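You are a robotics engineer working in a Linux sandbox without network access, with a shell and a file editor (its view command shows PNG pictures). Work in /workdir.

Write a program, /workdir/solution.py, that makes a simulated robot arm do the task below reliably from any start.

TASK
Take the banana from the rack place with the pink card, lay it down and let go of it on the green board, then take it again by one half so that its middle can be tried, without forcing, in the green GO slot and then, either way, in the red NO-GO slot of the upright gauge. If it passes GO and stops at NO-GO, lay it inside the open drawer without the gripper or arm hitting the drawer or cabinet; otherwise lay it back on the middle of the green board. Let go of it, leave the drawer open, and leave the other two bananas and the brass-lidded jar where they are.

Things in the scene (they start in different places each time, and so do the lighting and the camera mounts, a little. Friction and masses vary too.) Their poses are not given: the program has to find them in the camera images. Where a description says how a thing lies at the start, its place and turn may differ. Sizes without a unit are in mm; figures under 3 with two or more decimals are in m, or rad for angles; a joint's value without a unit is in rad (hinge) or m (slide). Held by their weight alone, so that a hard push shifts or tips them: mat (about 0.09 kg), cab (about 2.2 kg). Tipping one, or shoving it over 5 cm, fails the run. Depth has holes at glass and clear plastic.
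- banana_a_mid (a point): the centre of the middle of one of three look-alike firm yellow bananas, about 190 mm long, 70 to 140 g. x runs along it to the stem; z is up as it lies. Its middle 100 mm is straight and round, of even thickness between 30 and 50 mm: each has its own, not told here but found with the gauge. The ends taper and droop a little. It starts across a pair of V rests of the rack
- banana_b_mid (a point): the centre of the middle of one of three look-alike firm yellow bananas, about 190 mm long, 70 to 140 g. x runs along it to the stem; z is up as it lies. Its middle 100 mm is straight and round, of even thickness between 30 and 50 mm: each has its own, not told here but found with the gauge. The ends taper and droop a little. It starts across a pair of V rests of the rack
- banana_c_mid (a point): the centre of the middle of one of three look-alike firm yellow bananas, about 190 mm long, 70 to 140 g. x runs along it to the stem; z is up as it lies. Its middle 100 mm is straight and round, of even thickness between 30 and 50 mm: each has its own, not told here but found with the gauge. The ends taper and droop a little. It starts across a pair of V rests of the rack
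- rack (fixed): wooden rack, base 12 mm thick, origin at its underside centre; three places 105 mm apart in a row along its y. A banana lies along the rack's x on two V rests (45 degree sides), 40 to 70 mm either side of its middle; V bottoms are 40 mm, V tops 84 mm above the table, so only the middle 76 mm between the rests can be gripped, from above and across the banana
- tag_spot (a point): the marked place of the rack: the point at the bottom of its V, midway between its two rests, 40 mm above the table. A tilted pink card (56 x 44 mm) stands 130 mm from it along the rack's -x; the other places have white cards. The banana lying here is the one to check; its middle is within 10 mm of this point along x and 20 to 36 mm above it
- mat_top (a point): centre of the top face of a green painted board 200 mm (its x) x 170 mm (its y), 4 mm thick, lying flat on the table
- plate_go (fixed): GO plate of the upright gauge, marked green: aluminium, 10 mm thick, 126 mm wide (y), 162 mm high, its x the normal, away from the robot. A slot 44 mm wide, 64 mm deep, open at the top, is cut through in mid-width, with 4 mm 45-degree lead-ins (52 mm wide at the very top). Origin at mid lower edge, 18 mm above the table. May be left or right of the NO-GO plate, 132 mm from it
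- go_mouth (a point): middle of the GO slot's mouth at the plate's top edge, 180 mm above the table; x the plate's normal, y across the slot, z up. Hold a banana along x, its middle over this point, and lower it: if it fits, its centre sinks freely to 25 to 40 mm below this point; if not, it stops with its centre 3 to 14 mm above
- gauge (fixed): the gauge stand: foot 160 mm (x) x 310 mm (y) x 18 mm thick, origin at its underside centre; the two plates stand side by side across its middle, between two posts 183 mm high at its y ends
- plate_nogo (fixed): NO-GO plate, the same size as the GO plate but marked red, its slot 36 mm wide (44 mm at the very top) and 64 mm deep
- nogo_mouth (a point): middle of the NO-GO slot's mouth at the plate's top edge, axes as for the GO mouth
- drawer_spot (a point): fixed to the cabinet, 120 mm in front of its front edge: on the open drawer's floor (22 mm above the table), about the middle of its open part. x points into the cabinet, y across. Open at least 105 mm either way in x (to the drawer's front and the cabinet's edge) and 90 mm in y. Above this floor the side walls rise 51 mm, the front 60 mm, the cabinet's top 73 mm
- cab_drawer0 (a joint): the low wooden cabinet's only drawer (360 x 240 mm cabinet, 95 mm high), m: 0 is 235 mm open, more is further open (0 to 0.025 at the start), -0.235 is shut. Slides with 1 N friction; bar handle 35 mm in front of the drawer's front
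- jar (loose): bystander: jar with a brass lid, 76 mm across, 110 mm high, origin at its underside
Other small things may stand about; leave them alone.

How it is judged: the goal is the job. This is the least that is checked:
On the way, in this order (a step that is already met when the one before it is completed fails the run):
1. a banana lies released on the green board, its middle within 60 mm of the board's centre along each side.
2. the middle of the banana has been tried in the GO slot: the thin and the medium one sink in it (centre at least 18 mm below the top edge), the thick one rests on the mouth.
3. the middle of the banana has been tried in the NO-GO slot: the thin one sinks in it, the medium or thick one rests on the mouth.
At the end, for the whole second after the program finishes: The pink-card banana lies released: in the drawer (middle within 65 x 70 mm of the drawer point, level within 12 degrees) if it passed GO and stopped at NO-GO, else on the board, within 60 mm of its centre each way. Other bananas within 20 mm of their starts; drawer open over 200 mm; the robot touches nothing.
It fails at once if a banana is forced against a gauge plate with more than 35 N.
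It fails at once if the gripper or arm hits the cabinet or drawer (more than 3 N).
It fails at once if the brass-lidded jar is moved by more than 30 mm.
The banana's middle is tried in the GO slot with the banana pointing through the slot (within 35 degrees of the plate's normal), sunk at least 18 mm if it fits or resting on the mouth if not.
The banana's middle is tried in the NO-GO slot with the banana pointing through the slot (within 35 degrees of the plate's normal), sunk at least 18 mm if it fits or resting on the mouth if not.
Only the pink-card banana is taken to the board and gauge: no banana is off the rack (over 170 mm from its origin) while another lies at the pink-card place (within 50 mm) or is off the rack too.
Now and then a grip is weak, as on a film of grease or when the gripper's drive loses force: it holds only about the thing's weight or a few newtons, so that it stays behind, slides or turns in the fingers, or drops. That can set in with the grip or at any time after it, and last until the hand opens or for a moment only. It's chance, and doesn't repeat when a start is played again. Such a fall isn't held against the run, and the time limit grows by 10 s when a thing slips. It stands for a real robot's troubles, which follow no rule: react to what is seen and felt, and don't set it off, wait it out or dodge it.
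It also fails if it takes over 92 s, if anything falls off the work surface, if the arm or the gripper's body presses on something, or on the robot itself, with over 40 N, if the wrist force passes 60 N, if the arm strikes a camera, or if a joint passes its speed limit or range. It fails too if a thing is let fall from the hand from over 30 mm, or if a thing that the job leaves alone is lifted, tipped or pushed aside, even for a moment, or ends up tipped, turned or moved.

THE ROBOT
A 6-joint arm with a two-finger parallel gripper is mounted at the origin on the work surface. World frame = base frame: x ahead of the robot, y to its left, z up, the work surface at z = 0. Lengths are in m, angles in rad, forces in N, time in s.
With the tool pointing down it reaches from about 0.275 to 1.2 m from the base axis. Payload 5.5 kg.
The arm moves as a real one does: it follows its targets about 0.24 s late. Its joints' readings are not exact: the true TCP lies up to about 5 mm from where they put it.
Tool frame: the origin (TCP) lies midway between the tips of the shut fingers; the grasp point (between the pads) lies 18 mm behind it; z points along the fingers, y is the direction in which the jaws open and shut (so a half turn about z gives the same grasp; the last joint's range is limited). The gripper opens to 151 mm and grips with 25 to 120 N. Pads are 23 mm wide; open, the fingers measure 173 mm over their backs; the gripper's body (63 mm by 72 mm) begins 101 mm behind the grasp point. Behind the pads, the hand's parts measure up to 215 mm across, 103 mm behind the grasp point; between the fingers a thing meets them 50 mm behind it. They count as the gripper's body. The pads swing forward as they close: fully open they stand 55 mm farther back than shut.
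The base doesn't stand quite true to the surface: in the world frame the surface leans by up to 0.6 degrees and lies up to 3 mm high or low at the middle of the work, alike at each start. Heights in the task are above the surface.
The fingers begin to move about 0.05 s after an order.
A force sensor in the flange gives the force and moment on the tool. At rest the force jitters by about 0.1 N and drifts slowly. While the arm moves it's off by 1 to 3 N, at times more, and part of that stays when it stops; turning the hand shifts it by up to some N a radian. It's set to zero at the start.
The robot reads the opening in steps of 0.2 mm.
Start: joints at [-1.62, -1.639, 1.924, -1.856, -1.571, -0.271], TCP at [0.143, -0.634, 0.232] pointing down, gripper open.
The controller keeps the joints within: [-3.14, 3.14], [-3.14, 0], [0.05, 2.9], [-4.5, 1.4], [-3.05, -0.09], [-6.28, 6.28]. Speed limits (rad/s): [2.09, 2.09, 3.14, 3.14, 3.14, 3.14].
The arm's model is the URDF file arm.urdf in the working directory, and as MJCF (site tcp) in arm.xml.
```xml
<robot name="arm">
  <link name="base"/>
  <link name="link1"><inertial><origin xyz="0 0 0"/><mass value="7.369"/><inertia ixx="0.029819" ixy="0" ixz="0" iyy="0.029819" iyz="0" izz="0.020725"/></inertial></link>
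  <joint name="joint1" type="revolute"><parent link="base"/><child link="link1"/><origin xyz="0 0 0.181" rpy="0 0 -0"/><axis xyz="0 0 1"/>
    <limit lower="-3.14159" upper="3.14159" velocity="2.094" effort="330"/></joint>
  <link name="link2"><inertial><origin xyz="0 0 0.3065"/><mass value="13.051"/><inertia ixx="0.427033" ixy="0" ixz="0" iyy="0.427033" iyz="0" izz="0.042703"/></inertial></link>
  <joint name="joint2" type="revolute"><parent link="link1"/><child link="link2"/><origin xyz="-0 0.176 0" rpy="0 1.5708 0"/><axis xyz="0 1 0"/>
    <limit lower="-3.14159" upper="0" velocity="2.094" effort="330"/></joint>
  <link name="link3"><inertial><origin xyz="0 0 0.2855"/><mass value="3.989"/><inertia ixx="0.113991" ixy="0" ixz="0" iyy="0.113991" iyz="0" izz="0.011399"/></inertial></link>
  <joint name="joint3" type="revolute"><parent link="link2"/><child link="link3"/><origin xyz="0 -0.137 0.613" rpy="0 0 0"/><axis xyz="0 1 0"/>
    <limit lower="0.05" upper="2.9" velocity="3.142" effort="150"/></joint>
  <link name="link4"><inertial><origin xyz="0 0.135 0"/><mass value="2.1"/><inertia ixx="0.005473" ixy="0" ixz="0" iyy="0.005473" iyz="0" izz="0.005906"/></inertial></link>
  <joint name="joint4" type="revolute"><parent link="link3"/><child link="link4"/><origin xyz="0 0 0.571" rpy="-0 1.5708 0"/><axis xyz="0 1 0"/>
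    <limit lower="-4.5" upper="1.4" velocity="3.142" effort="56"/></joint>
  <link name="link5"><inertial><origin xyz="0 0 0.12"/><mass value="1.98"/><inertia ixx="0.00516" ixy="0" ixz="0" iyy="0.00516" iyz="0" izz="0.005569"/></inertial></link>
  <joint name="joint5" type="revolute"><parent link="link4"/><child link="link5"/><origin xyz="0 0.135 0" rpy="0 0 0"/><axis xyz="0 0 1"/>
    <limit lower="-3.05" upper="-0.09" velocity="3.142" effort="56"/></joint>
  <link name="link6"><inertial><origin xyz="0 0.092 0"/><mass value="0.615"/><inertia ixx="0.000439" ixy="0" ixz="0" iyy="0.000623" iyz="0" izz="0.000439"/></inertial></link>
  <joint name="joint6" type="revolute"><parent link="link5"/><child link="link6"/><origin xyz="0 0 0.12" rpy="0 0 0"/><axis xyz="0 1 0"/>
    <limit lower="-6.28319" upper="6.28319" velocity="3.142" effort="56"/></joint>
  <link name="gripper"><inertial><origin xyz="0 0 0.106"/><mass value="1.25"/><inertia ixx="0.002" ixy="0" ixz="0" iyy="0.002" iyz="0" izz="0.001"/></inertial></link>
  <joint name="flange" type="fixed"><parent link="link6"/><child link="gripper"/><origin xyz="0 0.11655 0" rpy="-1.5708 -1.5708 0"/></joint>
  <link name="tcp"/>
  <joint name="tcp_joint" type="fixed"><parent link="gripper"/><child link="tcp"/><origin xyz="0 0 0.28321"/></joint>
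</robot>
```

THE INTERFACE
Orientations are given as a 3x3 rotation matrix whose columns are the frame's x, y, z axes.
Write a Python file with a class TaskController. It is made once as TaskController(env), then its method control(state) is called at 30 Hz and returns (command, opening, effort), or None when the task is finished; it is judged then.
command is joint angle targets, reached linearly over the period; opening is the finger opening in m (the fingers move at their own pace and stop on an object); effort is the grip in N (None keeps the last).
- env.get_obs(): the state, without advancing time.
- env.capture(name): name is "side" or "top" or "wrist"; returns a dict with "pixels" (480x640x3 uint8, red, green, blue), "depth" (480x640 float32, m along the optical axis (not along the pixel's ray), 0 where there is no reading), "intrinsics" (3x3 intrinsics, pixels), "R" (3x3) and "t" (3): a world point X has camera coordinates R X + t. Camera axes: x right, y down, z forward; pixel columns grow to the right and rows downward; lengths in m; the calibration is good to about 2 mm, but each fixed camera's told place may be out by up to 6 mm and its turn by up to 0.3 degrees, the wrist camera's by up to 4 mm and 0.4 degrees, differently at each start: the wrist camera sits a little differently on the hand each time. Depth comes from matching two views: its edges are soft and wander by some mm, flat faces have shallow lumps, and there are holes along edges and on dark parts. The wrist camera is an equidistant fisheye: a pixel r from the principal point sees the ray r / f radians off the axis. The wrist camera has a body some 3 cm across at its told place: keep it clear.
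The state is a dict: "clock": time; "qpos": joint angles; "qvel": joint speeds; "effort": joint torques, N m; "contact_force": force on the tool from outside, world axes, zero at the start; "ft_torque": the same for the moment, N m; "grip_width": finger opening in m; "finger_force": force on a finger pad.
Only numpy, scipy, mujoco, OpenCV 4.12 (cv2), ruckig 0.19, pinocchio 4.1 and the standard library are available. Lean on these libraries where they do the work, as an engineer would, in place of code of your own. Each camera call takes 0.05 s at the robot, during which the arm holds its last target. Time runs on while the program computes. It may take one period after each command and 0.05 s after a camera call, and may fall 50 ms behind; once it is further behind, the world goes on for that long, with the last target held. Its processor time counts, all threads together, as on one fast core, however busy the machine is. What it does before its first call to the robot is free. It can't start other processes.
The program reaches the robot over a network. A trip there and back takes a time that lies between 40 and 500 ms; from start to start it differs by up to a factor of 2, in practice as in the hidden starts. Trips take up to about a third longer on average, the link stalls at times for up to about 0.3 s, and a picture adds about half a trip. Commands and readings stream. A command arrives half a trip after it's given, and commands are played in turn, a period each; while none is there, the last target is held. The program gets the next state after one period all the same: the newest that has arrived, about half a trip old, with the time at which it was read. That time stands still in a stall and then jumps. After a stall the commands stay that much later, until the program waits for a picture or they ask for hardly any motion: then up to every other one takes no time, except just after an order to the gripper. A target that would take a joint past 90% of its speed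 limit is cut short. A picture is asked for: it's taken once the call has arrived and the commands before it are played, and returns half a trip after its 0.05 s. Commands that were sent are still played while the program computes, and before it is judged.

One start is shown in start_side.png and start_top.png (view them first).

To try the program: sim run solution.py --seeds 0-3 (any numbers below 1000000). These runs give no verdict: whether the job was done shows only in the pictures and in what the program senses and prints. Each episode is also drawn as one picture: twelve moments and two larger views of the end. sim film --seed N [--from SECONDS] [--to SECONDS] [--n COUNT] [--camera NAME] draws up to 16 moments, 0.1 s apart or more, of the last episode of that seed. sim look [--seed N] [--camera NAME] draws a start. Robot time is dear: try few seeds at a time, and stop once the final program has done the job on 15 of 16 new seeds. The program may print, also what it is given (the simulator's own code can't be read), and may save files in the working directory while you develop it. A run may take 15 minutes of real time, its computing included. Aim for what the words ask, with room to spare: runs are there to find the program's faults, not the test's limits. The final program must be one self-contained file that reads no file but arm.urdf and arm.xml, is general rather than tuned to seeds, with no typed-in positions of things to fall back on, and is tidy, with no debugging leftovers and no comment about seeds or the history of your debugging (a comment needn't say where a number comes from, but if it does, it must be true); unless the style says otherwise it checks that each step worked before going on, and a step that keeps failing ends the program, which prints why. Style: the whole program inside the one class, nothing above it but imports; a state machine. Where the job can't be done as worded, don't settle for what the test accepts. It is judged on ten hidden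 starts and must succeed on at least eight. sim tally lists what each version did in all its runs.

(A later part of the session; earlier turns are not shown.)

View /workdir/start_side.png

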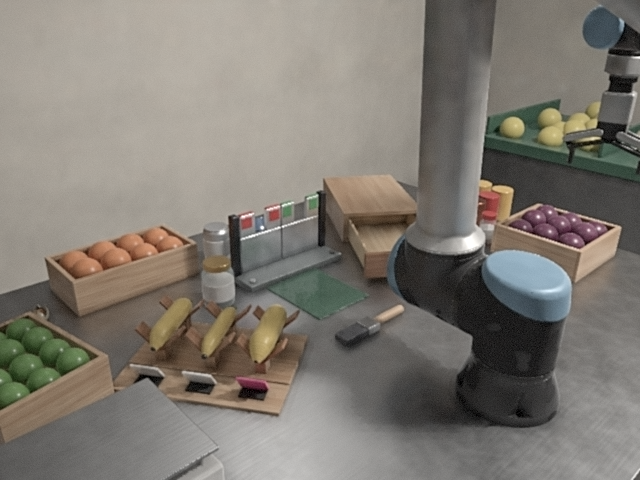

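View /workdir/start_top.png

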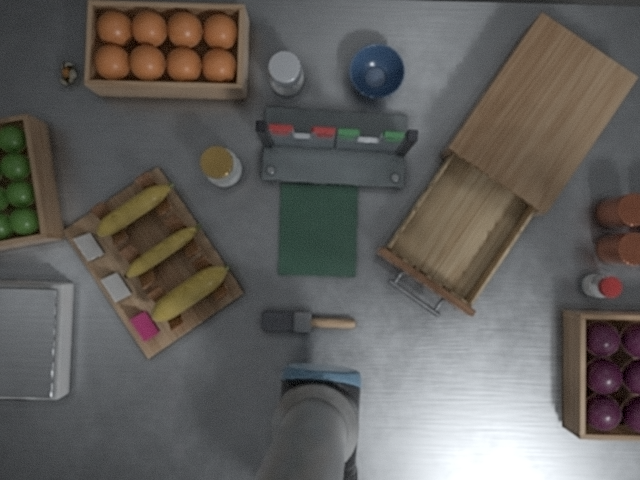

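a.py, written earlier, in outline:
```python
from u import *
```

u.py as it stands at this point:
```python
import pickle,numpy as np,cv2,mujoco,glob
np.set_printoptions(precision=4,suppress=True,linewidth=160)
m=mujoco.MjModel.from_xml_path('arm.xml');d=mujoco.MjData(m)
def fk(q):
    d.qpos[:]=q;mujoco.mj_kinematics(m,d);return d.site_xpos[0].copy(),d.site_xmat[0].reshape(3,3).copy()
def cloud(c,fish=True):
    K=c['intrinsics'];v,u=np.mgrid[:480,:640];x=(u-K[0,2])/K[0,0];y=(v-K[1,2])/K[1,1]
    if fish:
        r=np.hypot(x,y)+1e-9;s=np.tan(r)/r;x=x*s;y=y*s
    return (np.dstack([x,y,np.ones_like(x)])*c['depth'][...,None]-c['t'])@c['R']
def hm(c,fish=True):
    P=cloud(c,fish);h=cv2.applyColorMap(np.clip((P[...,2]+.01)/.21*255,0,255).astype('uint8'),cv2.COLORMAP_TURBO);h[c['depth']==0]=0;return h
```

```bash
cd /workdir; cat > solution.py <<'E'
from collections import deque
from types import SimpleNamespace

import cv2
import mujoco
import numpy as np
from ruckig import InputParameter, OutputParameter, Ruckig, Synchronization
from scipy.optimize import least_squares
from scipy.spatial.transform import Rotation


class TaskController:
    """Checks the pink-card banana in a GO / NO-GO gauge and sorts it.

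    A state machine: each state is a generator that yields once per control
    period and returns the name of the next state. The hand always points down,
    so a pose is (x, y, z, yaw), yaw being the heading of the tool's x axis,
    which is the side that the wrist camera is on. Units are m, rad, N and s.
    """

    PERIOD = 1 / 30
    MAX_FAULTS = 4              # per state, before the program gives up

    # The things.
    BANANA_REACH = 0.10         # from its middle to either end
    BOARD_SIZE = (0.200, 0.170)
    BOARD_HEIGHT = 0.004
    PLATE_TOP = 0.180
    PLATE_THICKNESS = 0.010
    SLOT_WIDTH = {"GO": 0.044, "NO-GO": 0.036}
    CABINET_TOP = 0.095
    DRAWER_FLOOR = 0.022

    # Handling.
    GRIP_FORCE = 60.0
    HALF_GRIP = 0.036           # from the banana's middle to the pads
    FINGER_ROOM = 0.024         # opening beyond the banana's thickness
    LOOK_OPENING = 0.075
    CRUISE_HEIGHT = 0.26        # above everything on the table
    HOVER = 0.045               # banana's centre above a slot's mouth, for aiming
    SUNK = 0.030                # banana's centre below the mouth, if it fits
    TOUCH_FORCE = 3.0

    class Fault(Exception):
        """A step did not work; `resume` is the state that should follow."""

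        def __init__(self, reason, resume):
            super().__init__(reason)
            self.resume = resume

    def __init__(self, env):
        cv2.setNumThreads(1)
        self.model = mujoco.MjModel.from_xml_path("arm.xml")
        self.data = mujoco.MjData(self.model)
        self.ruckig = Ruckig(4, self.PERIOD)
        self.motion = InputParameter(4)
        self.motion_step = OutputParameter(4)
        self.motion.synchronization = Synchronization.Phase
        self.motion.max_acceleration = [1.6, 1.6, 1.6, 4.0]
        self.motion.max_jerk = [12.0, 12.0, 12.0, 30.0]

        self.env = env
        self.obs = env.get_obs()
        self.joints = np.array(self.obs["qpos"])
        position, rotation = self.forward(self.joints)
        self.home = np.r_[position, np.arctan2(rotation[1, 0], rotation[0, 0])]
        self.motion.current_position = self.home.tolist()
        self.aim(self.home)
        self.opening, self.effort = self.LOOK_OPENING, self.GRIP_FORCE
        self.forces = deque(maxlen=6)

        self.rays = {}              # camera name -> ray of each pixel
        self.mount = None           # wrist camera's (rotation, position) in the tool frame
        self.jaw_centre = 0.0       # tool y at which the wrist camera sees the jaws' middle
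        self.table = None           # z of the table as a plane in (x, y, 1)
        self.obstacles = None       # points on everything but the pink-card banana
        self.board = self.drawer = None     # poses of the board's top and the drawer's floor
        self.mouths = {}            # slot name -> pose of its mouth
        self.others = []            # the bananas to leave alone
        self.banana = None          # the pink-card banana where it was last seen lying
        self.held = None            # the same in the tool frame, while it is gripped
        self.thickness = None
        self.shoulder = None        # from its middle to where the taper is well under way
        self.watch_grip = False
        self.laid_on_board = False
        self.passes = {}            # slot name -> whether the banana sank in it

        self.states = {
            "SURVEY": self.survey, "INSPECT": self.inspect, "LOCATE": self.locate,
            "GRIP": self.grip, "CHECK_GRIP": self.check_grip, "TRY_SLOT": self.try_slot,
            "LAY_DOWN": self.lay_down, "SEARCH": self.search, "FINISH": self.finish,
        }
        self.faults = dict.fromkeys(self.states, 0)
        self.enter("SURVEY")

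    # ------------------------------------------------------------ state machine

    def control(self, state):
        self.obs = state
        self.forces.append(np.array(state["contact_force"]))
        while self.activity is not None:
            try:
                if self.watch_grip and state["grip_width"] < self.thickness - 0.003:
                    raise self.Fault("the banana slipped in the fingers", "CHECK_GRIP")
                next(self.activity)
                return self.advance(), self.opening, self.effort
            except StopIteration as end:
                self.enter(end.value)
            except self.Fault as fault:
                self.handle(fault)
        return None

    def enter(self, name):
        self.state = name
        self.activity = self.states[name]() if name in self.states else None

    def handle(self, fault):
        self.watch_grip = False
        self.aim(self.measured())
        self.faults[self.state] += 1
        if self.faults[self.state] >= self.MAX_FAULTS:
            self.report(f"giving up, {self.state} keeps failing: {fault}")
            self.enter("FAILED")
        else:
            self.report(f"{self.state}: {fault}")
            self.enter(fault.resume)

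    def report(self, text):
        print(f"[{self.obs['clock']:5.1f} s] {text}")

    def next_slot(self):
        return next((name for name in self.SLOT_WIDTH if name not in self.passes), None)

    def belongs_in_drawer(self):
        return self.passes == {"GO": True, "NO-GO": False}

    # ------------------------------------------------------------------- states

    def survey(self):
        """Find everything roughly from above, while the arm is out of the way."""
        yield
        shot = self.env.capture("wrist")
        position, rotation = self.forward(self.obs["qpos"])
        self.mount = (rotation.T @ shot["R"].T,
                      rotation.T @ (-shot["R"].T @ shot["t"] - position))
        self.top = self.capture("top")
        self.table = self.top.table
        self.banana, self.others = self.find_marked_banana(self.top)
        self.mouths = self.find_gauge(self.top)
        self.drawer = self.find_drawer(self.top, self.find_cabinet(self.top))
        return "INSPECT"

    def inspect(self):
        """Measure the drawer, gauge and board with the wrist camera on the way over."""
        yield from self.move(self.viewpoint(self.drawer, 0.0, self.CRUISE_HEIGHT), 0.7)
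        over_drawer = yield from self.look()
        drawer = self.find_drawer(over_drawer, self.offset(self.drawer, self.drawer_depth / 2))

        gauge = np.mean(list(self.mouths.values()), axis=0)
        yield from self.move(self.viewpoint(gauge, -0.065, self.CRUISE_HEIGHT), 0.7)
        over_gauge = yield from self.look()
        self.table = over_gauge.table
        mouths = {name: self.find_mouth(over_gauge, name, "INSPECT") for name in self.mouths}
        self.jaw_centre = self.find_jaw_centre(over_gauge)

        # From here on, everything is placed as the wrist camera sees it.
        self.top_shift = np.mean([mouths[name] - self.mouths[name] for name in mouths], axis=0)[:2]
        self.drawer, self.mouths = drawer, mouths
        self.register(self.top)
        for banana in [self.banana, *self.others]:
            banana.centre[:2] += self.top_shift
        self.board = self.find_board([self.top, over_gauge])
        self.obstacles = self.without(self.standing_points(self.top), self.banana, 0.04)
        return "LOCATE"

    def locate(self):
        """Measure the lying banana from close by and decide what it needs next."""
        heading = self.nearest_heading(self.heading(self.banana.axis))
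        pose = np.r_[self.banana.centre, heading]
        self.opening = self.LOOK_OPENING
        yield from self.travel(self.viewpoint(pose, -0.045, pose[2] + 0.10))
        self.close_up = yield from self.look()
        banana = self.fit_banana(self.close_up, self.banana.centre)
        if banana is None:
            raise self.Fault("the banana is not where it was expected", "SEARCH")
        self.banana = banana
        if self.next_slot() is None and self.at_destination(banana):
            return "FINISH"
        return "GRIP"

    def grip(self):
        """Take the banana, by one half if the gauge is next, and lift it clear."""
        pose = self.plan_grip()
        self.opening = 2 * self.banana.radius + self.FINGER_ROOM
        yield from self.travel(pose + [0, 0, 2 * self.banana.radius + 0.02, 0], blend=0.002)
        yield from self.move(pose + [0, 0, 0.012, 0], 0.12, blend=0.002)
        if (yield from self.press(pose[2], 0.04, 8.0)):
            yield from self.move(self.measured() + [0, 0, 0.004, 0], 0.05)
            if self.measured()[2] > pose[2] + 0.012:
                yield from self.rise(0.08)
                raise self.Fault("the fingers met something on the way down", "LOCATE")

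        self.opening, self.effort = 0.0, self.GRIP_FORCE
        width = yield from self.fingers_at_rest()
        if abs(width - 2 * self.banana.radius) > 0.008:
            self.opening = 2 * self.banana.radius + self.FINGER_ROOM
            yield from self.fingers_at_rest()
            yield from self.rise(0.08)
            raise self.Fault(f"the fingers shut to {width * 1000:.0f} mm", "LOCATE")
        self.thickness = width
        self.watch_grip = True
        yield from self.rise(0.05)
        return "CHECK_GRIP"

    def check_grip(self):
        """See whether and how the banana sits in the hand."""
        yield from self.fingers_at_rest()
        shot = yield from self.look()
        self.see_held(shot)
        self.watch_grip = self.obs["grip_width"] > self.thickness - 0.003
        if self.laid_on_board and self.next_slot() and self.fit_for_gauge():
            return "TRY_SLOT"
        return "LAY_DOWN"

    def try_slot(self):
        """Aim the banana's middle at the next slot and lower it by feel."""
        name = self.next_slot()
        above = np.array([0, 0, self.HOVER, 0])
        yield from self.travel(self.hand_pose(self.mouths[name] + above))
        for _ in range(3):
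            shot = yield from self.look()
            self.see_held(shot)
            if not self.fit_for_gauge():
                raise self.Fault("the banana has shifted in the fingers", "LAY_DOWN")
            self.mouths[name] = self.find_mouth(shot, name, "TRY_SLOT")
            level = self.hand_pose(self.mouths[name])
            error = level + above - self.goal
            yield from self.move(level + above, 0.1)
            if np.linalg.norm(error[:2]) < 0.005 and abs(error[3]) < 0.03:
                break

        yield from self.move(level + [0, 0, 0.018, 0], 0.08)
        yield from self.settle()
        stopped = yield from self.feel_down(level)
        height = self.measured()[2] - level[2]
        shot = yield from self.look()
        yield from self.move(np.r_[self.goal[:2], level[2] + self.HOVER, self.goal[3]], 0.08)
        before = self.held
        self.see_held(shot)
        if np.linalg.norm(self.held.centre - before.centre) > 0.008:
            raise self.Fault("the banana gave way in the fingers", "CHECK_GRIP")
        if stopped == (self.thickness < self.SLOT_WIDTH[name]):
            raise self.Fault(f"the {name} trial contradicts the fingers' opening", "CHECK_GRIP")
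        self.passes[name] = not stopped
        self.report(f"{name}: {'rests on the mouth' if stopped else 'sinks'}, "
                    f"centre {height * 1000:+.0f} mm from the top edge")
        return "TRY_SLOT" if self.next_slot() else "LAY_DOWN"

    def lay_down(self):
        """Lay the banana in the drawer or on the board and let go of it."""
        place = self.plan_place()
        radius = self.thickness / 2
        pose = self.hand_pose(place + [0, 0, radius, 0])
        yield from self.travel(pose + [0, 0, 0.05, 0], blend=0.002)
        yield from self.move(pose + [0, 0, 0.008, 0], 0.12)
        yield from self.settle()
        if not (yield from self.press(pose[2] - 0.012, 0.008, self.TOUCH_FORCE)):
            yield from self.rise(0.05)
            raise self.Fault("felt nothing under the banana", "CHECK_GRIP")
        self.watch_grip = False
        self.opening = self.thickness + self.FINGER_ROOM
        yield from self.fingers_at_rest()
        self.held = None
        self.laid_on_board = True
        self.banana = SimpleNamespace(centre=place[:3] + [0, 0, radius], radius=radius,
                                      axis=self.direction(place[3]))
        yield from self.move(self.goal + [0, 0, 0.10, 0], 0.2, blend=0.02)
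        return "LOCATE"

    def search(self):
        """Find a banana that got away: first below the hand, then from above."""
        self.held = None
        self.opening = self.LOOK_OPENING
        yield from self.move(np.r_[self.goal[:2], self.CRUISE_HEIGHT, self.goal[3]], 0.25)
        found = self.stray_bananas((yield from self.look()))
        if not found:
            yield from self.move(np.r_[self.home[:2], self.CRUISE_HEIGHT, self.home[3]], 0.7)
            yield from self.settle()
            found = self.stray_bananas(self.register(self.capture("top")))
        if not found:
            raise self.Fault("the banana is nowhere to be seen", "SEARCH")
        self.banana = max(found, key=lambda banana: banana.length)
        return "LOCATE"

    def finish(self):
        yield from self.settle()
        where = "in the drawer" if self.belongs_in_drawer() else "on the board"
        self.report(f"done: the banana ({self.thickness * 1000:.1f} mm) lies {where}")
        return "DONE"

    # ------------------------------------------------------------------- motion

    def forward(self, joints):
        self.data.qpos[:] = joints
        mujoco.mj_kinematics(self.model, self.data)
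        tcp = self.data.site("tcp")
        return tcp.xpos.copy(), tcp.xmat.reshape(3, 3).copy()

    def advance(self):
        """Step the trajectory one period on and return the joint targets."""
        self.ruckig.update(self.motion, self.motion_step)
        self.motion_step.pass_to_input(self.motion)
        pose = self.commanded()
        jacobian = np.zeros((6, 6))
        for _ in range(3):
            position, rotation = self.forward(self.joints)
            mujoco.mj_comPos(self.model, self.data)
            mujoco.mj_jacSite(self.model, self.data, jacobian[:3], jacobian[3:],
                              self.model.site("tcp").id)
            turn = Rotation.from_matrix(self.tool_rotation(pose[3]) @ rotation.T).as_rotvec()
            self.joints = self.joints + np.linalg.solve(jacobian, np.r_[pose[:3] - position, turn])
        return self.joints

    def commanded(self):
        return np.array(self.motion.current_position)

    def measured(self):
        position, rotation = self.forward(self.obs["qpos"])
        yaw = self.motion.current_position[3]
        return np.r_[position, yaw + self.wrap(self.heading(rotation[:, 0]) - yaw)]

    def aim(self, pose, speed=0.2):
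        self.goal = np.array(pose, float)
        self.motion.target_position = self.goal.tolist()
        self.motion.max_velocity = [speed, speed, speed, 1.5]

    def distance_to_goal(self, pose):
        return np.linalg.norm((pose - self.goal) * [1, 1, 1, 0.1])

    def move(self, pose, speed, blend=1e-5):
        self.aim(pose, speed)
        while self.distance_to_goal(self.commanded()) > blend:
            yield

    def rise(self, height):
        yield from self.move(self.goal + [0, 0, height, 0], 0.15)

    def travel(self, pose, blend=1e-5):
        """Go up, across and down, no higher than the things on the way demand."""
        start = self.goal
        height = max(self.clear_height(start, pose), min(start[2], pose[2]))
        if height > start[2] + 0.001:
            yield from self.move(np.r_[start[:2], height, start[3]], 0.3, blend=0.008)
        if height > pose[2] + 0.001:
            yield from self.move(np.r_[pose[:2], height, pose[3]], 0.5, blend=0.008)
            yield from self.move(pose, 0.25, blend)
        else:
            yield from self.move(pose, 0.5, blend)

    def wait(self, seconds):
        for _ in range(round(seconds / self.PERIOD)):
            yield

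    def settle(self, tolerance=0.0006):
        """Wait for the arm to catch up with its target."""
        for _ in range(round(2.0 / self.PERIOD)):
            if self.distance_to_goal(self.measured()) < tolerance:
                return
            yield

    def fingers_at_rest(self):
        """Wait until the fingers have obeyed and stopped; return their opening."""
        readings = {}
        start = self.obs["clock"]
        while True:
            yield
            now, width = self.obs["clock"], self.obs["grip_width"]
            readings[now] = width
            recent = [w for t, w in readings.items() if t > now - 0.15]
            obeyed = (self.obs["finger_force"] > 0.5 * self.effort if self.opening == 0
                      else abs(width - self.opening) < 0.002)
            if len(recent) > 2 and np.ptp(recent) < 0.0005 and (obeyed or now > start + 1.2):
                return width

    def force(self, samples=2):
        return np.mean(list(self.forces)[-samples:], axis=0)

    def press(self, lowest, speed, limit):
        """Lower the hand until it is pushed back with `limit`; return whether it was."""
        zero = self.force(6)
        for _ in range(round(8.0 / self.PERIOD)):
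            height = self.measured()[2]
            if (self.force() - zero)[2] > limit:
                self.aim(np.r_[self.goal[:2], height, self.goal[3]])
                return True
            if height < lowest + 0.001:
                break
            # The target never runs far ahead of the readings, should the link stall.
            self.aim(np.r_[self.goal[:2], max(lowest, height - 0.5 * speed), self.goal[3]], speed)
            yield
        return False

    def feel_down(self, level):
        """Lower the banana into a slot; return whether it came to rest on the mouth."""
        yield from self.wait(0.2)
        stopped = yield from self.press(level[2] - 0.008, 0.006, self.TOUCH_FORCE)
        if not stopped:
            stopped = yield from self.press(level[2] - self.SUNK, 0.02, self.TOUCH_FORCE)
        yield from self.wait(0.8)
        return stopped

    # ----------------------------------------------------------------- geometry

    @staticmethod
    def wrap(angle):
        return (angle + np.pi) % (2 * np.pi) - np.pi

    @staticmethod
    def heading(vector):
        return np.arctan2(vector[1], vector[0])

    @staticmethod
    def direction(yaw):
        return np.array([np.cos(yaw), np.sin(yaw), 0.0])

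    @staticmethod
    def tool_rotation(yaw):
        c, s = np.cos(yaw), np.sin(yaw)
        return np.array([[c, s, 0], [s, -c, 0], [0, 0, -1]])

    @staticmethod
    def nearest_heading(yaw):
        """Of the two headings along a line, the one that points away from the robot."""
        return (yaw + np.pi / 2 + 0.3) % np.pi - np.pi / 2 - 0.3

    @staticmethod
    def local(points, pose):
        """Coordinates of points ahead of and to the left of a pose."""
        dx, dy = points[..., 0] - pose[0], points[..., 1] - pose[1]
        c, s = np.cos(pose[3]), np.sin(pose[3])
        return c * dx + s * dy, c * dy - s * dx

    @staticmethod
    def offset(pose, ahead, left=0.0):
        c, s = np.cos(pose[3]), np.sin(pose[3])
        return pose + [c * ahead - s * left, s * ahead + c * left, 0, 0]

    def viewpoint(self, pose, ahead, height):
        view = self.offset(pose, ahead)
        view[2] = height
        return view

    def table_z(self, position):
        return self.table @ [position[0], position[1], 1.0]

    def hand_pose(self, pose):
        """The hand's pose that puts the held banana's middle at `pose`."""
        level = np.hypot(*self.held.axis[:2]) > 0.9
        yaw = pose[3] + (self.heading(self.held.axis) if level else 0.0)
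        return np.r_[pose[:3] - self.tool_rotation(yaw) @ self.held.centre, yaw]

    @staticmethod
    def tip_retreat(opening):
        """How far behind the TCP the swinging fingertips stand."""
        return 0.08 - np.sqrt(0.08 ** 2 - (opening / 2) ** 2)

    def axis_distance(self, points, banana):
        relative = points - banana.centre
        along = np.clip(relative @ banana.axis, -self.BANANA_REACH + 0.015, self.BANANA_REACH - 0.015)
        return np.linalg.norm(relative - along[..., None] * banana.axis, axis=-1)

    def without(self, points, banana, distance):
        return points[self.axis_distance(points, banana) > distance]

    # ----------------------------------------------------------------- planning

    def nearby(self, points, position, distance):
        return points[np.hypot(*(points[:, :2] - position[:2]).T) < distance]

    def hand_clearance(self, points, pose, opening):
        """Least distance of the points from the open hand, coming down to `pose`."""
        ahead, left = self.local(points, pose)
        up = points[:, 2] - pose[2]
        # Boxes as (centre ahead, half length, half width, height above the TCP).
        parts = [(0.0, 0.012, opening / 2 + 0.011, 0.0),        # pads
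                 (0.0, 0.021, opening / 2 + 0.033, 0.050),      # links
                 (0.0, 0.040, opening / 2 + 0.033, 0.115),      # body
                 (self.mount[1][0], 0.025, 0.045, -self.mount[1][2] - 0.025)]   # camera
        gaps = [np.linalg.norm(np.maximum([abs(ahead - centre) - length, abs(left) - width,
                                           bottom - up], 0), axis=0).min(initial=1.0)
                for centre, length, width, bottom in parts]
        return min(gaps)

    def banana_clearance(self, points, pose):
        """Least horizontal distance of the points from a banana laid at `pose`."""
        ahead, left = self.local(points, pose)
        radius = self.thickness / 2
        beyond = np.maximum(abs(ahead) - (self.BANANA_REACH - radius), 0)
        return np.hypot(beyond, left).min(initial=1.0) - radius

    def clear_height(self, start, end):
        """TCP height at which the hand and its load pass over all between two poses."""
        back, front, hang = -0.03, 0.03, 0.0
        if self.held is not None:
            ends = self.held.centre + np.outer([-1, 1], self.held.axis) * self.BANANA_REACH
            back, front = min(back, ends[:, 0].min()), max(front, ends[:, 0].max())
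            hang = max(0.0, ends[:, 2].max() + self.thickness / 2)
        span = np.hypot(*(end - start)[:2])
        points = self.nearby(self.obstacles, (start + end) / 2, span / 2 + 0.2)
        height = self.table_z(end) + hang + 0.02
        for pose in np.linspace(start, end, 3 + int(span / 0.03 + abs(end[3] - start[3]) / 0.2)):
            ahead, left = self.local(points, pose)
            below = (ahead > back - 0.015) & (ahead < front + 0.015) & (abs(left) < 0.065)
            beside = (abs(ahead) < 0.055) & (abs(left) < 0.09)
            height = max(height, points[below, 2].max(initial=0) + hang + 0.018,
                         points[beside, 2].max(initial=0) - 0.03)
        return height

    def grip_height(self, banana, opening):
        """TCP height above the banana's axis: deep, but with the tips above its underside."""
        return -min(0.016, banana.radius - 0.006) - self.tip_retreat(opening)

    def plan_grip(self):
        """Choose the hand's pose on the lying banana that has room and suits the next step."""
        banana = self.banana
        seen = self.nearby(self.standing_points(self.close_up), banana.centre, 0.2)
        points = self.without(seen, banana, banana.radius + 0.012)
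        opening = 2 * banana.radius + self.FINGER_ROOM
        for_gauge = self.laid_on_board and self.next_slot() is not None
        options = []
        for axis in (banana.axis, -banana.axis):
            yaw = (self.heading(axis) + np.pi + 0.3) % (2 * np.pi) - np.pi - 0.3
            for back in (0.0, 0.015, self.HALF_GRIP):
                pose = np.r_[banana.centre - back * axis, yaw]
                pose[2] += self.grip_height(banana, 2 * banana.radius)
                pose = self.offset(pose, 0.0, self.jaw_centre)
                room = self.hand_clearance(points, pose, opening)
                detour = (back != self.HALF_GRIP) if for_gauge else back / self.HALF_GRIP
                options.append((min(room, 0.008) - 0.003 * detour - 0.0005 * abs(yaw), room, pose))
        _, room, pose = max(options, key=lambda option: option[0])
        if room < 0.002:
            raise self.Fault("no room for the fingers beside the banana", "LOCATE")
        return pose

    def plan_place(self):
        """Choose where the banana's middle goes: central, but with room for it and the hand."""
        target = self.drawer if self.belongs_in_drawer() else self.board
        points = self.nearby(self.obstacles, target, 0.2)
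        points = points[points[:, 2] > target[2] + 0.012]
        opening = self.thickness + self.FINGER_ROOM
        grips = {-self.held.centre[0], -self.HALF_GRIP}

        def merit(ahead, left, turn):
            place = self.offset(target, ahead, left) + [0, 0, 0, turn]
            hands = [self.offset(place, grip) + [0, 0, 0.005, 0] for grip in grips]
            room = min(self.banana_clearance(points, place),
                       *(self.hand_clearance(points, hand, opening) for hand in hands))
            return min(room, 0.025) - 0.2 * np.hypot(ahead, left) - 0.004 * abs(turn), place

        shifts = (-0.03, -0.015, 0.0, 0.015, 0.03)
        options = [merit(ahead, left, turn) for ahead in shifts[1:4] for left in shifts
                   for turn in (-0.6, -0.3, 0.0, 0.3, 0.6)]
        return max(options, key=lambda option: option[0])[1]

    def fit_for_gauge(self):
        """Whether the banana is held level, by one half, with its middle ahead of the pads."""
        return (self.watch_grip and 0.028 < self.held.centre[0] < 0.048
                and abs(self.held.axis[2]) < 0.15 and self.held.centre[2] < 0.002)

    def at_destination(self, banana):
        target = self.drawer if self.belongs_in_drawer() else self.board
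        ahead, left = self.local(banana.centre, target)
        return (max(abs(ahead), abs(left)) < 0.048 and abs(banana.axis[2]) < 0.14
                and abs(banana.centre[2] - banana.radius - target[2]) < 0.012)

    # --------------------------------------------------------------- perception

    def look(self):
        yield from self.settle(0.001)
        return self.capture("wrist")

    def capture(self, name):
        """Take a picture and give each pixel its colour, ray and point in the world."""
        raw = self.env.capture(name)
        if name not in self.rays:
            (fx, _, cx), (_, fy, cy), _ = raw["intrinsics"]
            rows, columns = np.indices(raw["depth"].shape)
            x, y = (columns - cx) / fx, (rows - cy) / fy
            if name == "wrist":
                angle = np.hypot(x, y) + 1e-9
                x, y = x * np.tan(angle) / angle, y * np.tan(angle) / angle
            self.rays[name] = np.dstack([x, y, np.ones_like(x)]).astype(np.float32)
        shot = SimpleNamespace(rgb=raw["pixels"], valid=raw["depth"] > 0, rotation=raw["R"].T,
                               origin=-raw["R"].T @ raw["t"],
                               rays=cv2.transform(self.rays[name], raw["R"].T))
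        shot.points = shot.rays * raw["depth"][..., None] + shot.origin.astype(np.float32)
        shot.hue, shot.saturation, shot.value = cv2.split(cv2.cvtColor(shot.rgb, cv2.COLOR_RGB2HSV))
        shot.table = self.fit_table(shot) if self.obstacles is None else self.table
        shot.height = shot.points @ np.float32([*-shot.table[:2], 1]) - np.float32(shot.table[2])
        return shot

    @staticmethod
    def fit_table(shot):
        points = shot.points[::5, ::5][shot.valid[::5, ::5]]
        points = points[abs(points[:, 2]) < 0.02].astype(float)
        design = np.c_[points[:, :2], np.ones(len(points))]
        plane = np.array([0, 0, np.median(points[:, 2])])
        for band in (0.01, 0.006, 0.004, 0.004):
            flat = abs(points[:, 2] - design @ plane) < band
            plane = np.linalg.lstsq(design[flat], points[flat, 2], rcond=None)[0]
        return plane

    def register(self, shot):
        """Move a picture from the top camera to where the wrist camera sees things."""
        shot.points[..., :2] += self.top_shift
        shot.points[..., 2] += self.table_z(self.drawer) - shot.table @ [*self.drawer[:2], 1.0]
        shot.origin[:2] += self.top_shift
        return shot

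    @staticmethod
    def on_level(shot, mask, z):
        """Where the masked pixels' rays meet a horizontal plane."""
        rays = shot.rays[mask]
        return shot.origin + rays * ((z - shot.origin[2]) / rays[:, 2:])

    @staticmethod
    def blobs(mask, least_area):
        """The connected parts of a mask, largest first."""
        _, labels, stats, _ = cv2.connectedComponentsWithStats(mask.astype(np.uint8))
        areas = stats[1:, cv2.CC_STAT_AREA]
        return [labels == 1 + index for index in np.argsort(-areas) if areas[index] >= least_area]

    @staticmethod
    def grow(mask, pixels):
        kernel = np.ones((2 * abs(pixels) + 1,) * 2, np.uint8)
        return (cv2.dilate if pixels > 0 else cv2.erode)(mask.astype(np.uint8), kernel) > 0

    @staticmethod
    def coloured(shot, hues, saturation):
        return (((shot.hue.astype(np.int16) - hues[0]) % 180 <= (hues[1] - hues[0]) % 180)
                & (shot.saturation > saturation) & (shot.value > 30))

    def paint(self, shot, slot):
        return self.coloured(shot, (45, 85) if slot == "GO" else (170, 8), 80)

    def yellow(self, shot):
        _, green, blue = cv2.split(shot.rgb)
        mask = cv2.subtract(green, blue) > 0.31 * shot.value.astype(np.float32)
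        mask &= (shot.hue >= 18) & (shot.hue <= 30) & (shot.value > 40)
        return self.grow(self.grow(self.grow(mask, -1), 3), -2)

    def standing_points(self, shot):
        """Points on the things that stand on the table, thinned out, without the robot."""
        robot = (shot.height > 0.2) | (np.linalg.norm(shot.points - shot.origin, axis=2) < 0.26)
        keep = shot.valid & (shot.height > 0.011) & ~self.grow(robot & shot.valid, 7)
        points = shot.points[keep]
        points = points[np.argsort(-points[:, 2])]
        cells = np.floor(points[:, :2] / 0.005).astype(int) @ [1000, 1]
        return points[np.unique(cells, return_index=True)[1]].astype(float)

    def rough_banana(self, points):
        centre = points.mean(axis=0, dtype=float)
        axis = np.linalg.eigh(np.cov(points.T))[1][:, 2]
        low, high = np.percentile((points - centre) @ axis, [1, 99])
        return SimpleNamespace(centre=centre + axis * (low + high) / 2 - [0, 0, 0.012],
                               axis=axis, length=high - low, radius=0.02)

    def stray_bananas(self, shot):
        """Long yellow things, other than the two bananas that stay on the rack."""
        mask = self.yellow(shot) & shot.valid
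        for other in self.others:
            mask[mask] = self.axis_distance(shot.points[mask], other) > 0.036
        found = [self.rough_banana(shot.points[blob]) for blob in self.blobs(mask, 250)]
        return [banana for banana in found if 0.11 < banana.length < 0.22]

    def find_marked_banana(self, shot):
        """The banana that points at the pink card, and the other two."""
        bananas = self.stray_bananas(shot)
        pink = self.coloured(shot, (155, 176), 110) & shot.valid & (shot.height < 0.07)
        for blob in self.blobs(pink, 80):
            card = np.median(shot.points[blob], axis=0)
            for banana in bananas:
                ahead, left = self.local(card, np.r_[banana.centre, self.heading(banana.axis)])
                if abs(abs(ahead) - 0.13) < 0.04 and abs(left) < 0.035:
                    return banana, [other for other in bananas if other is not banana]
        raise self.Fault("found no banana at a pink card", "SURVEY")

    def find_gauge(self, shot):
        """Both mouths, roughly, from the paint on the plates' tops."""
        high = shot.valid & (abs(shot.height - self.PLATE_TOP + 0.01) < 0.03)
        green, red = (shot.points[high & self.paint(shot, name)] for name in self.SLOT_WIDTH)
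        if len(green) > 20:
            red = self.nearby(red, np.median(green, axis=0), 0.22)
        if min(len(green), len(red)) <= 20:
            raise self.Fault("found no gauge", "SURVEY")
        centres = [np.percentile(points, [3, 97], axis=0).mean(axis=0) for points in (green, red)]
        yaw = self.nearest_heading(self.heading(centres[0] - centres[1]) + np.pi / 2)
        return {name: np.r_[centre[:2], self.table_z(centre) + self.PLATE_TOP, yaw]
                for name, centre in zip(self.SLOT_WIDTH, centres)}

    def fit_edge(self, points, pose, spans):
        """Move `pose` onto the points' near edge, sampled at the given distances to its left."""
        ahead, left = self.local(points, pose)
        strips = [(span, ahead[abs(left - span) < 0.002]) for span in spans]
        edge = np.array([(span, strip.min()) for span, strip in strips if len(strip) > 2])
        if len(edge) < len(spans) / 3:
            return None
        slope, shift = least_squares(lambda p: p[0] * edge[:, 0] + p[1] - edge[:, 1],
                                     [0, np.median(edge[:, 1])], loss="soft_l1", f_scale=0.0005).x
        return self.offset(pose, shift) - [0, 0, 0, np.arctan(slope)]

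    def find_mouth(self, shot, name, resume):
        """A slot's mouth, from the near edge and the outer ends of its plate's painted top."""
        pose = self.mouths[name].copy()
        paint = self.paint(shot, name)
        ahead, left = self.local(self.on_level(shot, paint, pose[2]), pose)
        paint[paint] = (abs(ahead) < 0.025) & (abs(left) < 0.085)
        paint &= ~shot.valid | (shot.height > 0.1)
        tops = shot.points[self.grow(paint, -2) & shot.valid][:, 2]
        if len(tops) < 50:
            raise self.Fault(f"can't see the {name} plate", resume)
        pose[2] = np.median(tops[tops > np.percentile(tops, 90) - 0.003])
        points = self.on_level(shot, paint, pose[2])
        for _ in range(2):
            spans = np.arange(0.034, 0.060, 0.004)
            pose = self.fit_edge(points, pose, np.r_[spans, -spans])
            if pose is None:
                raise self.Fault(f"can't see the {name} plate's edge", resume)
            ahead, left = self.local(points, pose)
            low, high = np.percentile(left[(ahead > 0.002) & (ahead < 0.008)], [0.5, 99.5])
            pose = self.offset(pose, 0.0, (low + high) / 2)
        if abs(high - low - 0.126) > 0.006:
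            raise self.Fault(f"the {name} plate looks {(high - low) * 1000:.0f} mm wide", resume)
        return self.offset(pose, self.PLATE_THICKNESS / 2)

    def cabinet_top(self, shot):
        level = shot.valid & (abs(shot.height - self.CABINET_TOP) < 0.009)
        flat = self.grow(self.grow(level & self.coloured(shot, (6, 26), 40), 1), -1)
        return self.grow(self.grow(flat, -5), 5) & level

    def find_cabinet(self, shot):
        """The middle of the cabinet's front edge, roughly, heading into the cabinet."""
        floor = shot.points[self.coloured(shot, (6, 30), 40) & shot.valid
                            & (abs(shot.height - self.DRAWER_FLOOR) < 0.007)]
        for blob in self.blobs(self.cabinet_top(shot), 5000)[:1]:
            centre, size, angle = cv2.minAreaRect(shot.points[blob][:, :2].copy())
            yaw = np.radians(angle) + (np.pi / 2 if size[1] > size[0] else 0)
            ends = [self.offset(np.r_[centre, 0, yaw + turn], -max(size) / 2) for turn in (0, np.pi)]
            front = max(ends, key=lambda end: len(self.nearby(floor, self.offset(end, -0.12), 0.09)))
            if abs(min(size) - 0.24) < 0.03:
                return np.r_[front[:3], self.wrap(front[3])]
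        raise self.Fault("found no cabinet", "SURVEY")

    def find_drawer(self, shot, edge):
        """The middle of the open drawer's floor, given the cabinet's front edge roughly."""
        top = shot.points[self.cabinet_top(shot)]
        ahead, left = self.local(top, edge)
        top = top[(abs(ahead - 0.02) < 0.05) & (abs(left) < 0.15)]
        edge = self.fit_edge(top, edge, np.arange(-0.08, 0.081, 0.008))
        if edge is None:
            raise self.Fault("can't see the cabinet's front edge", self.state)
        ahead, left = self.local(top, edge)
        edge = self.offset(edge, 0.0, np.percentile(left[abs(ahead - 0.015) < 0.01], [1, 99]).mean())
        self.drawer_depth = 0.24
        spot = self.offset(edge, -0.12)
        spot[2] = shot.table @ [*spot[:2], 1.0] + self.DRAWER_FLOOR
        return spot

    def find_board(self, shots):
        """The board's top. The drawer may hide a part of it."""
        points = []
        for shot in shots:
            green = self.coloured(shot, (55, 90), 45) & (~shot.valid | (shot.height < 0.014))
            points += [shot.points[blob & shot.valid] for blob in
                       self.blobs(self.grow(self.grow(green, -2), 2), 2000)[:1]]
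        if not points:
            raise self.Fault("found no green board", "SURVEY")
        centre, size, angle = cv2.minAreaRect(np.vstack(points)[:, :2].copy())
        yaw = self.nearest_heading(np.radians(angle) + (np.pi / 2 if size[1] > size[0] else 0))
        board = np.r_[centre, self.table_z(centre) + self.BOARD_HEIGHT, yaw]
        hidden = np.maximum(np.subtract(self.BOARD_SIZE, sorted(size, reverse=True)), 0)
        return self.offset(board, *(np.sign(self.local(self.drawer, board)) * hidden / 2))

    def tool_frame(self, shot):
        """The tool's rotation and position when a wrist picture was taken."""
        rotation = shot.rotation @ self.mount[0].T
        return rotation, shot.origin - rotation @ self.mount[1]

    def find_jaw_centre(self, shot):
        """The wrist camera's sideways error, from the inner faces of the open pads."""
        rotation, position = self.tool_frame(shot)
        x, y, z = ((shot.points[shot.valid] - position) @ rotation).T
        pads = y[(abs(x) < 0.008) & (abs(z + 0.032) < 0.01) & (abs(abs(y) - self.opening / 2) < 0.008)]
        if min(np.sum(pads < 0), np.sum(pads > 0)) < 20:
            return 0.0
        return (np.median(pads[pads < 0]) + np.median(pads[pads > 0])) / 2

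    @staticmethod
    def pass_axis(shot, rays, centre, axis):
        """For rays: how far along a banana's axis, and how far beside it, they pass."""
        across = np.cross(rays, axis)
        size = np.linalg.norm(across, axis=1)
        to_camera = shot.origin - centre
        return -np.cross(rays, across) @ to_camera / size ** 2, across @ to_camera / size

    def fit_cylinder(self, shot, points, outline, banana, stretch):
        """Refine a banana's axis and radius from depth and outline along a stretch of it."""
        centre, axis = banana.centre, banana.axis
        along = (points - centre) @ axis
        points = points[(along > stretch[0]) & (along < stretch[1])]
        points = points[::len(points) // 400 + 1]
        along, _ = self.pass_axis(shot, outline, centre, axis)
        outline = outline[(along > stretch[0]) & (along < stretch[1])]
        if len(points) < 50:
            return False
        normals = np.linalg.svd(axis[None])[2][1:]

        def unpack(p):
            tilted = axis + p[2:4] @ normals
            return centre + p[:2] @ normals, tilted / np.linalg.norm(tilted), p[4]

        def residuals(p):
            middle, direction, radius = unpack(p)
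            return np.r_[np.linalg.norm(np.cross(points - middle, direction), axis=1) - radius,
                         abs(self.pass_axis(shot, outline, middle, direction)[1]) - radius,
                         20 * (radius - self.thickness / 2) if self.thickness else 0.0]

        fit = least_squares(residuals, [0, 0, 0, 0, banana.radius], loss="soft_l1", f_scale=0.0005,
                            x_scale=[0.01, 0.01, 0.3, 0.3, 0.01], max_nfev=20)
        banana.centre, banana.axis, banana.radius = unpack(fit.x)
        return np.median(abs(fit.fun)) < 0.002

    def shoulders(self, shot, blob, banana):
        """Where along its axis the banana's outline narrows to 70 % at either end."""
        along, beside = self.pass_axis(shot, shot.rays[blob], banana.centre, banana.axis)
        stations = np.round(along / 0.002).astype(int)
        index = stations - stations.min()
        low, high = np.full(index.max() + 1, 1.0), np.full(index.max() + 1, -1.0)
        np.minimum.at(low, index, beside)
        np.maximum.at(high, index, beside)
        wide = np.flatnonzero(high - low > 1.4 * banana.radius) + stations.min()
        return (wide[0] * 0.002, wide[-1] * 0.002) if len(wide) else (0.0, 0.0)

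    def banana_pixels(self, shot, near, distance):
        """Mask, surface points and outline rays of the yellow thing at a point."""
        mask = self.yellow(shot)
        for other in self.others if self.held is None else []:
            mask[mask] = self.axis_distance(shot.points[mask], other) > 0.036
        for blob in self.blobs(mask, 600):
            points = shot.points[self.grow(blob, -3) & shot.valid].astype(float)
            if np.sum(np.linalg.norm(points - near, axis=1) < distance) > 100:
                return blob, points, shot.rays[blob & ~self.grow(blob, -1)].astype(float)
        return None

    def fit_banana(self, shot, near):
        """The lying banana near a point, or None."""
        pixels = self.banana_pixels(shot, near, 0.06)
        if pixels is None:
            return None
        blob, points, outline = pixels
        banana = self.rough_banana(points)
        for _ in range(2):
            fitted = self.fit_cylinder(shot, points, outline, banana, (-0.038, 0.038))
            low, high = self.shoulders(shot, blob, banana)
            banana.centre = banana.centre + banana.axis * (low + high) / 2
        if not (fitted and 0.012 < banana.radius < 0.028 and 0.11 < high - low < 0.18):
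            return None
        self.shoulder = (high - low) / 2
        return banana

    def see_held(self, shot):
        """Measure the banana in the hand; its axis points to the camera's side."""
        rotation, position = self.tool_frame(shot)
        pads = position + rotation @ [0, self.jaw_centre, -0.012]
        pixels = self.banana_pixels(shot, pads, 0.05) if self.obs["grip_width"] > 0.005 else None
        if pixels is None:
            raise self.Fault("the banana is not in the hand", "SEARCH")
        blob, points, outline = pixels
        axis = self.rough_banana(points).axis
        axis *= np.sign(axis @ rotation @ [1, 0, 0.2])
        banana = SimpleNamespace(centre=pads, axis=axis, radius=self.thickness / 2)
        front = self.shoulders(shot, blob, banana)[1]
        for _ in range(2):
            self.fit_cylinder(shot, points, outline, banana, (0.015, max(0.045, front - 0.025)))
        front = self.shoulders(shot, blob, banana)[1]
        middle = banana.centre + banana.axis * (front - self.shoulder)
        self.held = SimpleNamespace(centre=(middle - position) @ rotation, axis=banana.axis @ rotation)
E
cat > off.py <<'E'
from u import *
import time,solution,sys
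class Env:
    def __init__(s,o): s.o=o
    def get_obs(s): return s.o['log'][0][0]
    def capture(s,n): return s.cur
F=sorted(glob.glob('d/v*.pkl'));s0=pickle.load(open('d/s0.pkl','rb'))
for f in F:
    o=pickle.load(open(f,'rb'));e=Env(o);c=solution.TaskController(e)
    def cap(k):
        e.cur=o[k];t=time.time();r=c.capture('top' if k=='top' else 'wrist');return r
    p,R=c.forward(s0['st']['qpos']);w=s0['wrist'];c.mount=(R.T@w['R'].T,R.T@(-w['R'].T@w['t']-p))
    t=time.time();top=cap('top');c.table=top.table
    c.banana,c.others=c.find_marked_banana(top);c.mouths=c.find_gauge(top);cab=c.find_cabinet(top);c.drawer=c.find_drawer(top,cab)
    print(f,time.time()-t,c.banana,len(c.others),c.mouths,cab,c.drawer,sep='\n ')
    g=cap('gauge');c.table=g.table
    try: print(' drawer',c.find_drawer(cap('drawer'),c.offset(c.drawer,.12)))
    except Exception as x: print(x)
    for n in c.mouths:
        try: m=c.find_mouth(g,n,'');print(' ',n,m,c.table_z(m))
        except Exception as x: print(x)
    b=cap('board');print(' jaw',c.find_jaw_centre(b),'board',c.find_board([top]),c.find_board([b]))
    r=cap('rack');oth=c.others;c.others=[]
    for B in [c.banana]+oth:
        t=time.time();x=c.fit_banana(r,B.centre);print('  ',x,c.shoulder,time.time()-t)
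        if x:
            blob=c.banana_pixels(r,B.centre,.06)[0];al,be=c.pass_axis(r,r.rays[blob],x.centre,x.axis)
            print('    ',al.min(),al.max(),[int(1000*np.ptp(be[abs(al-s)<.001])) if (abs(al-s)<.001).any() else 0 for s in np.arange(-.09,.091,.01)])
E
python off.py
```

```text
d/v10360.pkl
 0.039350032806396484
 namespace(centre=array([0.3721, 0.2854, 0.0641]), axis=array([-0.508 ,  0.8613, -0.0129]), length=np.float64(0.16104642309969047), radius=0.02)
 2
 {'GO': array([0.6984, 0.0423, 0.1882, 0.0859]), 'NO-GO': array([0.6873, 0.1707, 0.1883, 0.0859])}
 [ 0.6781 -0.3276  0.     -0.4976]
 [ 0.5762 -0.2766  0.0302 -0.4774]
 drawer [ 0.5633 -0.2735  0.0213 -0.5023]
  GO [0.6871 0.0373 0.1783 0.0783] -0.001592380369794491
  NO-GO [0.6739 0.1702 0.1785 0.092 ] -0.0013412195660240708
 jaw 0.0013538899522180861 board [ 0.5068 -0.0576  0.0047  0.0392] [ 0.4949 -0.0612  0.0048  0.0481]
   namespace(centre=array([0.3672, 0.2743, 0.0648]), axis=array([-0.4992,  0.8664,  0.0093]), length=np.float64(0.1187939833482477), radius=np.float64(0.015016154843211435)) 0.056 0.018251895904541016
     -0.07765005791351437 0.062416697316876456 [0, 0, 11, 19, 26, 31, 32, 30, 30, 30, 30, 30, 30, 30, 26, 14, 0, 0, 0]
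   namespace(centre=array([0.4515, 0.3362, 0.0758]), axis=array([-0.5263,  0.8503, -0.0039]), length=np.float64(0.14933697261844842), radius=np.float64(0.021885576534496742)) 0.07200000000000001 0.016150474548339844
     -0.09414188219455837 0.08406386324870786 [7, 22, 35, 42, 45, 46, 46, 46, 46, 46, 45, 46, 46, 45, 46, 43, 34, 20, 0]
   namespace(centre=array([0.5422, 0.3874, 0.0688]), axis=array([-0.5331,  0.8459, -0.0158]), length=np.float64(0.14995093331720205), radius=np.float64(0.017451496020577002)) 0.07200000000000001 0.015397310256958008
     -0.09179974715435517 0.08362771999445763 [7, 16, 26, 33, 36, 37, 36, 37, 37, 37, 37, 38, 37, 39, 35, 32, 27, 13, 0]
d/v13655.pkl
 0.035440683364868164
 namespace(centre=array([0.4446, 0.3229, 0.0832]), axis=array([-0.5137,  0.8579,  0.0106]), length=np.float64(0.16336887196291094), radius=0.02)
 2
 {'GO': array([ 0.6795, -0.0531,  0.1886, -0.033 ]), 'NO-GO': array([ 0.6839,  0.0804,  0.1881, -0.033 ])}
 [ 0.51   -0.3592  0.     -0.5674]
 [ 0.4119 -0.2952  0.0328 -0.5733]
 drawer [ 0.4057 -0.2932  0.0268 -0.5595]
  GO [ 0.6804 -0.0526  0.1816 -0.0315] 0.0025806570172853052
  NO-GO [ 0.6816  0.0814  0.1823 -0.0304] 0.0034985303688150997
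 jaw 0.00010184895520584658 board [ 0.4844  0.0198  0.0102 -0.2211] [ 0.4829  0.023   0.0104 -0.2148]
   namespace(centre=array([0.4431, 0.3299, 0.0796]), axis=array([-0.4898,  0.8717,  0.0162]), length=np.float64(0.14716293002937078), radius=np.float64(0.02214584107550188)) 0.07 0.016420602798461914
     -0.09863854872178214 0.08244148823265653 [7, 22, 31, 41, 45, 45, 45, 45, 45, 45, 46, 45, 44, 45, 44, 40, 34, 14, 0]
   None 0.07 0.015304088592529297
   namespace(centre=array([0.5341, 0.381 , 0.0671]), axis=array([-0.5082,  0.8612,  0.0083]), length=np.float64(0.14634760735950664), radius=np.float64(0.014217355918251262)) 0.07 0.01716136932373047
     -0.08868446245297991 0.08168234113865892 [0, 12, 20, 24, 28, 27, 28, 28, 28, 28, 29, 29, 29, 28, 28, 25, 20, 11, 0]
d/v24439.pkl
 0.03775501251220703
 namespace(centre=array([0.4573, 0.2765, 0.0836]), axis=array([-0.6359,  0.7716, -0.0141]), length=np.float64(0.15915934093395234), radius=0.02)
 2
 {'GO': array([ 0.6807, -0.1047,  0.1855, -0.0006]), 'NO-GO': array([ 0.6808,  0.0254,  0.1861, -0.0006])}
 [ 0.4837 -0.3002  0.     -0.4866]
 [ 0.3825 -0.2489  0.0288 -0.4885]
 drawer [ 0.3792 -0.2521  0.0258 -0.4834]
the GO plate looks 119 mm wide
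  NO-GO [0.68   0.0196 0.1804 0.0181] 0.0010146019143309898
 jaw -0.002217667754251775 board [ 0.4182 -0.0045  0.0088  0.0859] [ 0.4216 -0.0806  0.0084  0.1303]
   namespace(centre=array([0.4608, 0.2745, 0.0772]), axis=array([-0.6448,  0.7643,  0.0116]), length=np.float64(0.14576446508709812), radius=np.float64(0.022829826201121624)) 0.07 0.017156124114990234
     -0.093595486162142 0.08464045933591684 [2, 19, 33, 41, 45, 46, 45, 45, 45, 46, 46, 47, 45, 46, 44, 41, 33, 18, 0]
   namespace(centre=array([0.5416, 0.3403, 0.0711]), axis=array([-0.6441,  0.7649,  0.0096]), length=np.float64(0.15082586731592454), radius=np.float64(0.018340907485847015)) 0.07 0.015767574310302734
     -0.09603944766051235 0.0842394172214234 [7, 13, 26, 33, 36, 36, 37, 36, 36, 36, 36, 36, 36, 36, 37, 34, 28, 15, 0]
   namespace(centre=array([0.3819, 0.206 , 0.0673]), axis=array([-0.6462,  0.7631,  0.0085]), length=np.float64(0.14548040929826045), radius=np.float64(0.014369919089105662)) 0.068 0.017015457153320312
     -0.09351810155019848 0.08283690484257601 [4, 10, 18, 23, 26, 27, 29, 28, 29, 28, 29, 29, 28, 27, 27, 24, 19, 9, 0]
d/v2652.pkl
 0.03736472129821777
 namespace(centre=array([0.4533, 0.2746, 0.0639]), axis=array([-0.7304,  0.6822,  0.0348]), length=np.float64(0.15770718509876167), radius=0.02)
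 2
 {'GO': array([0.6996, 0.1594, 0.1879, 0.0409]), 'NO-GO': array([0.705 , 0.028 , 0.1877, 0.0409])}
 [ 0.5862 -0.275   0.     -0.4849]
 [ 0.4805 -0.2241  0.0305 -0.4718]
 drawer [ 0.4721 -0.224   0.0252 -0.4639]
the GO plate looks 108 mm wide
  NO-GO [0.698  0.0234 0.1806 0.0746] 0.0010699182753127322
 jaw 0.0019030676873321786 board [ 0.4868 -0.0455  0.0074 -0.139 ] [ 0.4775 -0.049   0.0076 -0.1244]
   namespace(centre=array([0.4442, 0.2754, 0.0659]), axis=array([-0.7405,  0.672 ,  0.0123]), length=np.float64(0.14737206123405092), radius=np.float64(0.015297575679309923)) 0.068 0.017851829528808594
     -0.0867062943762926 0.08328548438926965 [0, 10, 20, 27, 30, 30, 30, 29, 30, 30, 30, 32, 31, 30, 30, 28, 21, 12, 0]
   namespace(centre=array([0.5159, 0.3514, 0.0778]), axis=array([-0.7454,  0.6664,  0.0181]), length=np.float64(0.14896734889370902), radius=np.float64(0.022291340168278405)) 0.07 0.01568746566772461
     -0.09336071563436865 0.08498827033810873 [6, 21, 32, 41, 45, 44, 44, 44, 44, 45, 45, 44, 45, 44, 45, 41, 33, 18, 0]
   namespace(centre=array([0.3761, 0.1964, 0.0726]), axis=array([-0.7411,  0.6714,  0.0064]), length=np.float64(0.14931418898438578), radius=np.float64(0.018540306974222626)) 0.07 0.0170595645904541
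     -0.09046534957051634 0.08450162972001436 [7, 15, 26, 34, 36, 37, 37, 37, 36, 37, 36, 37, 36, 38, 38, 35, 27, 14, 0]
```

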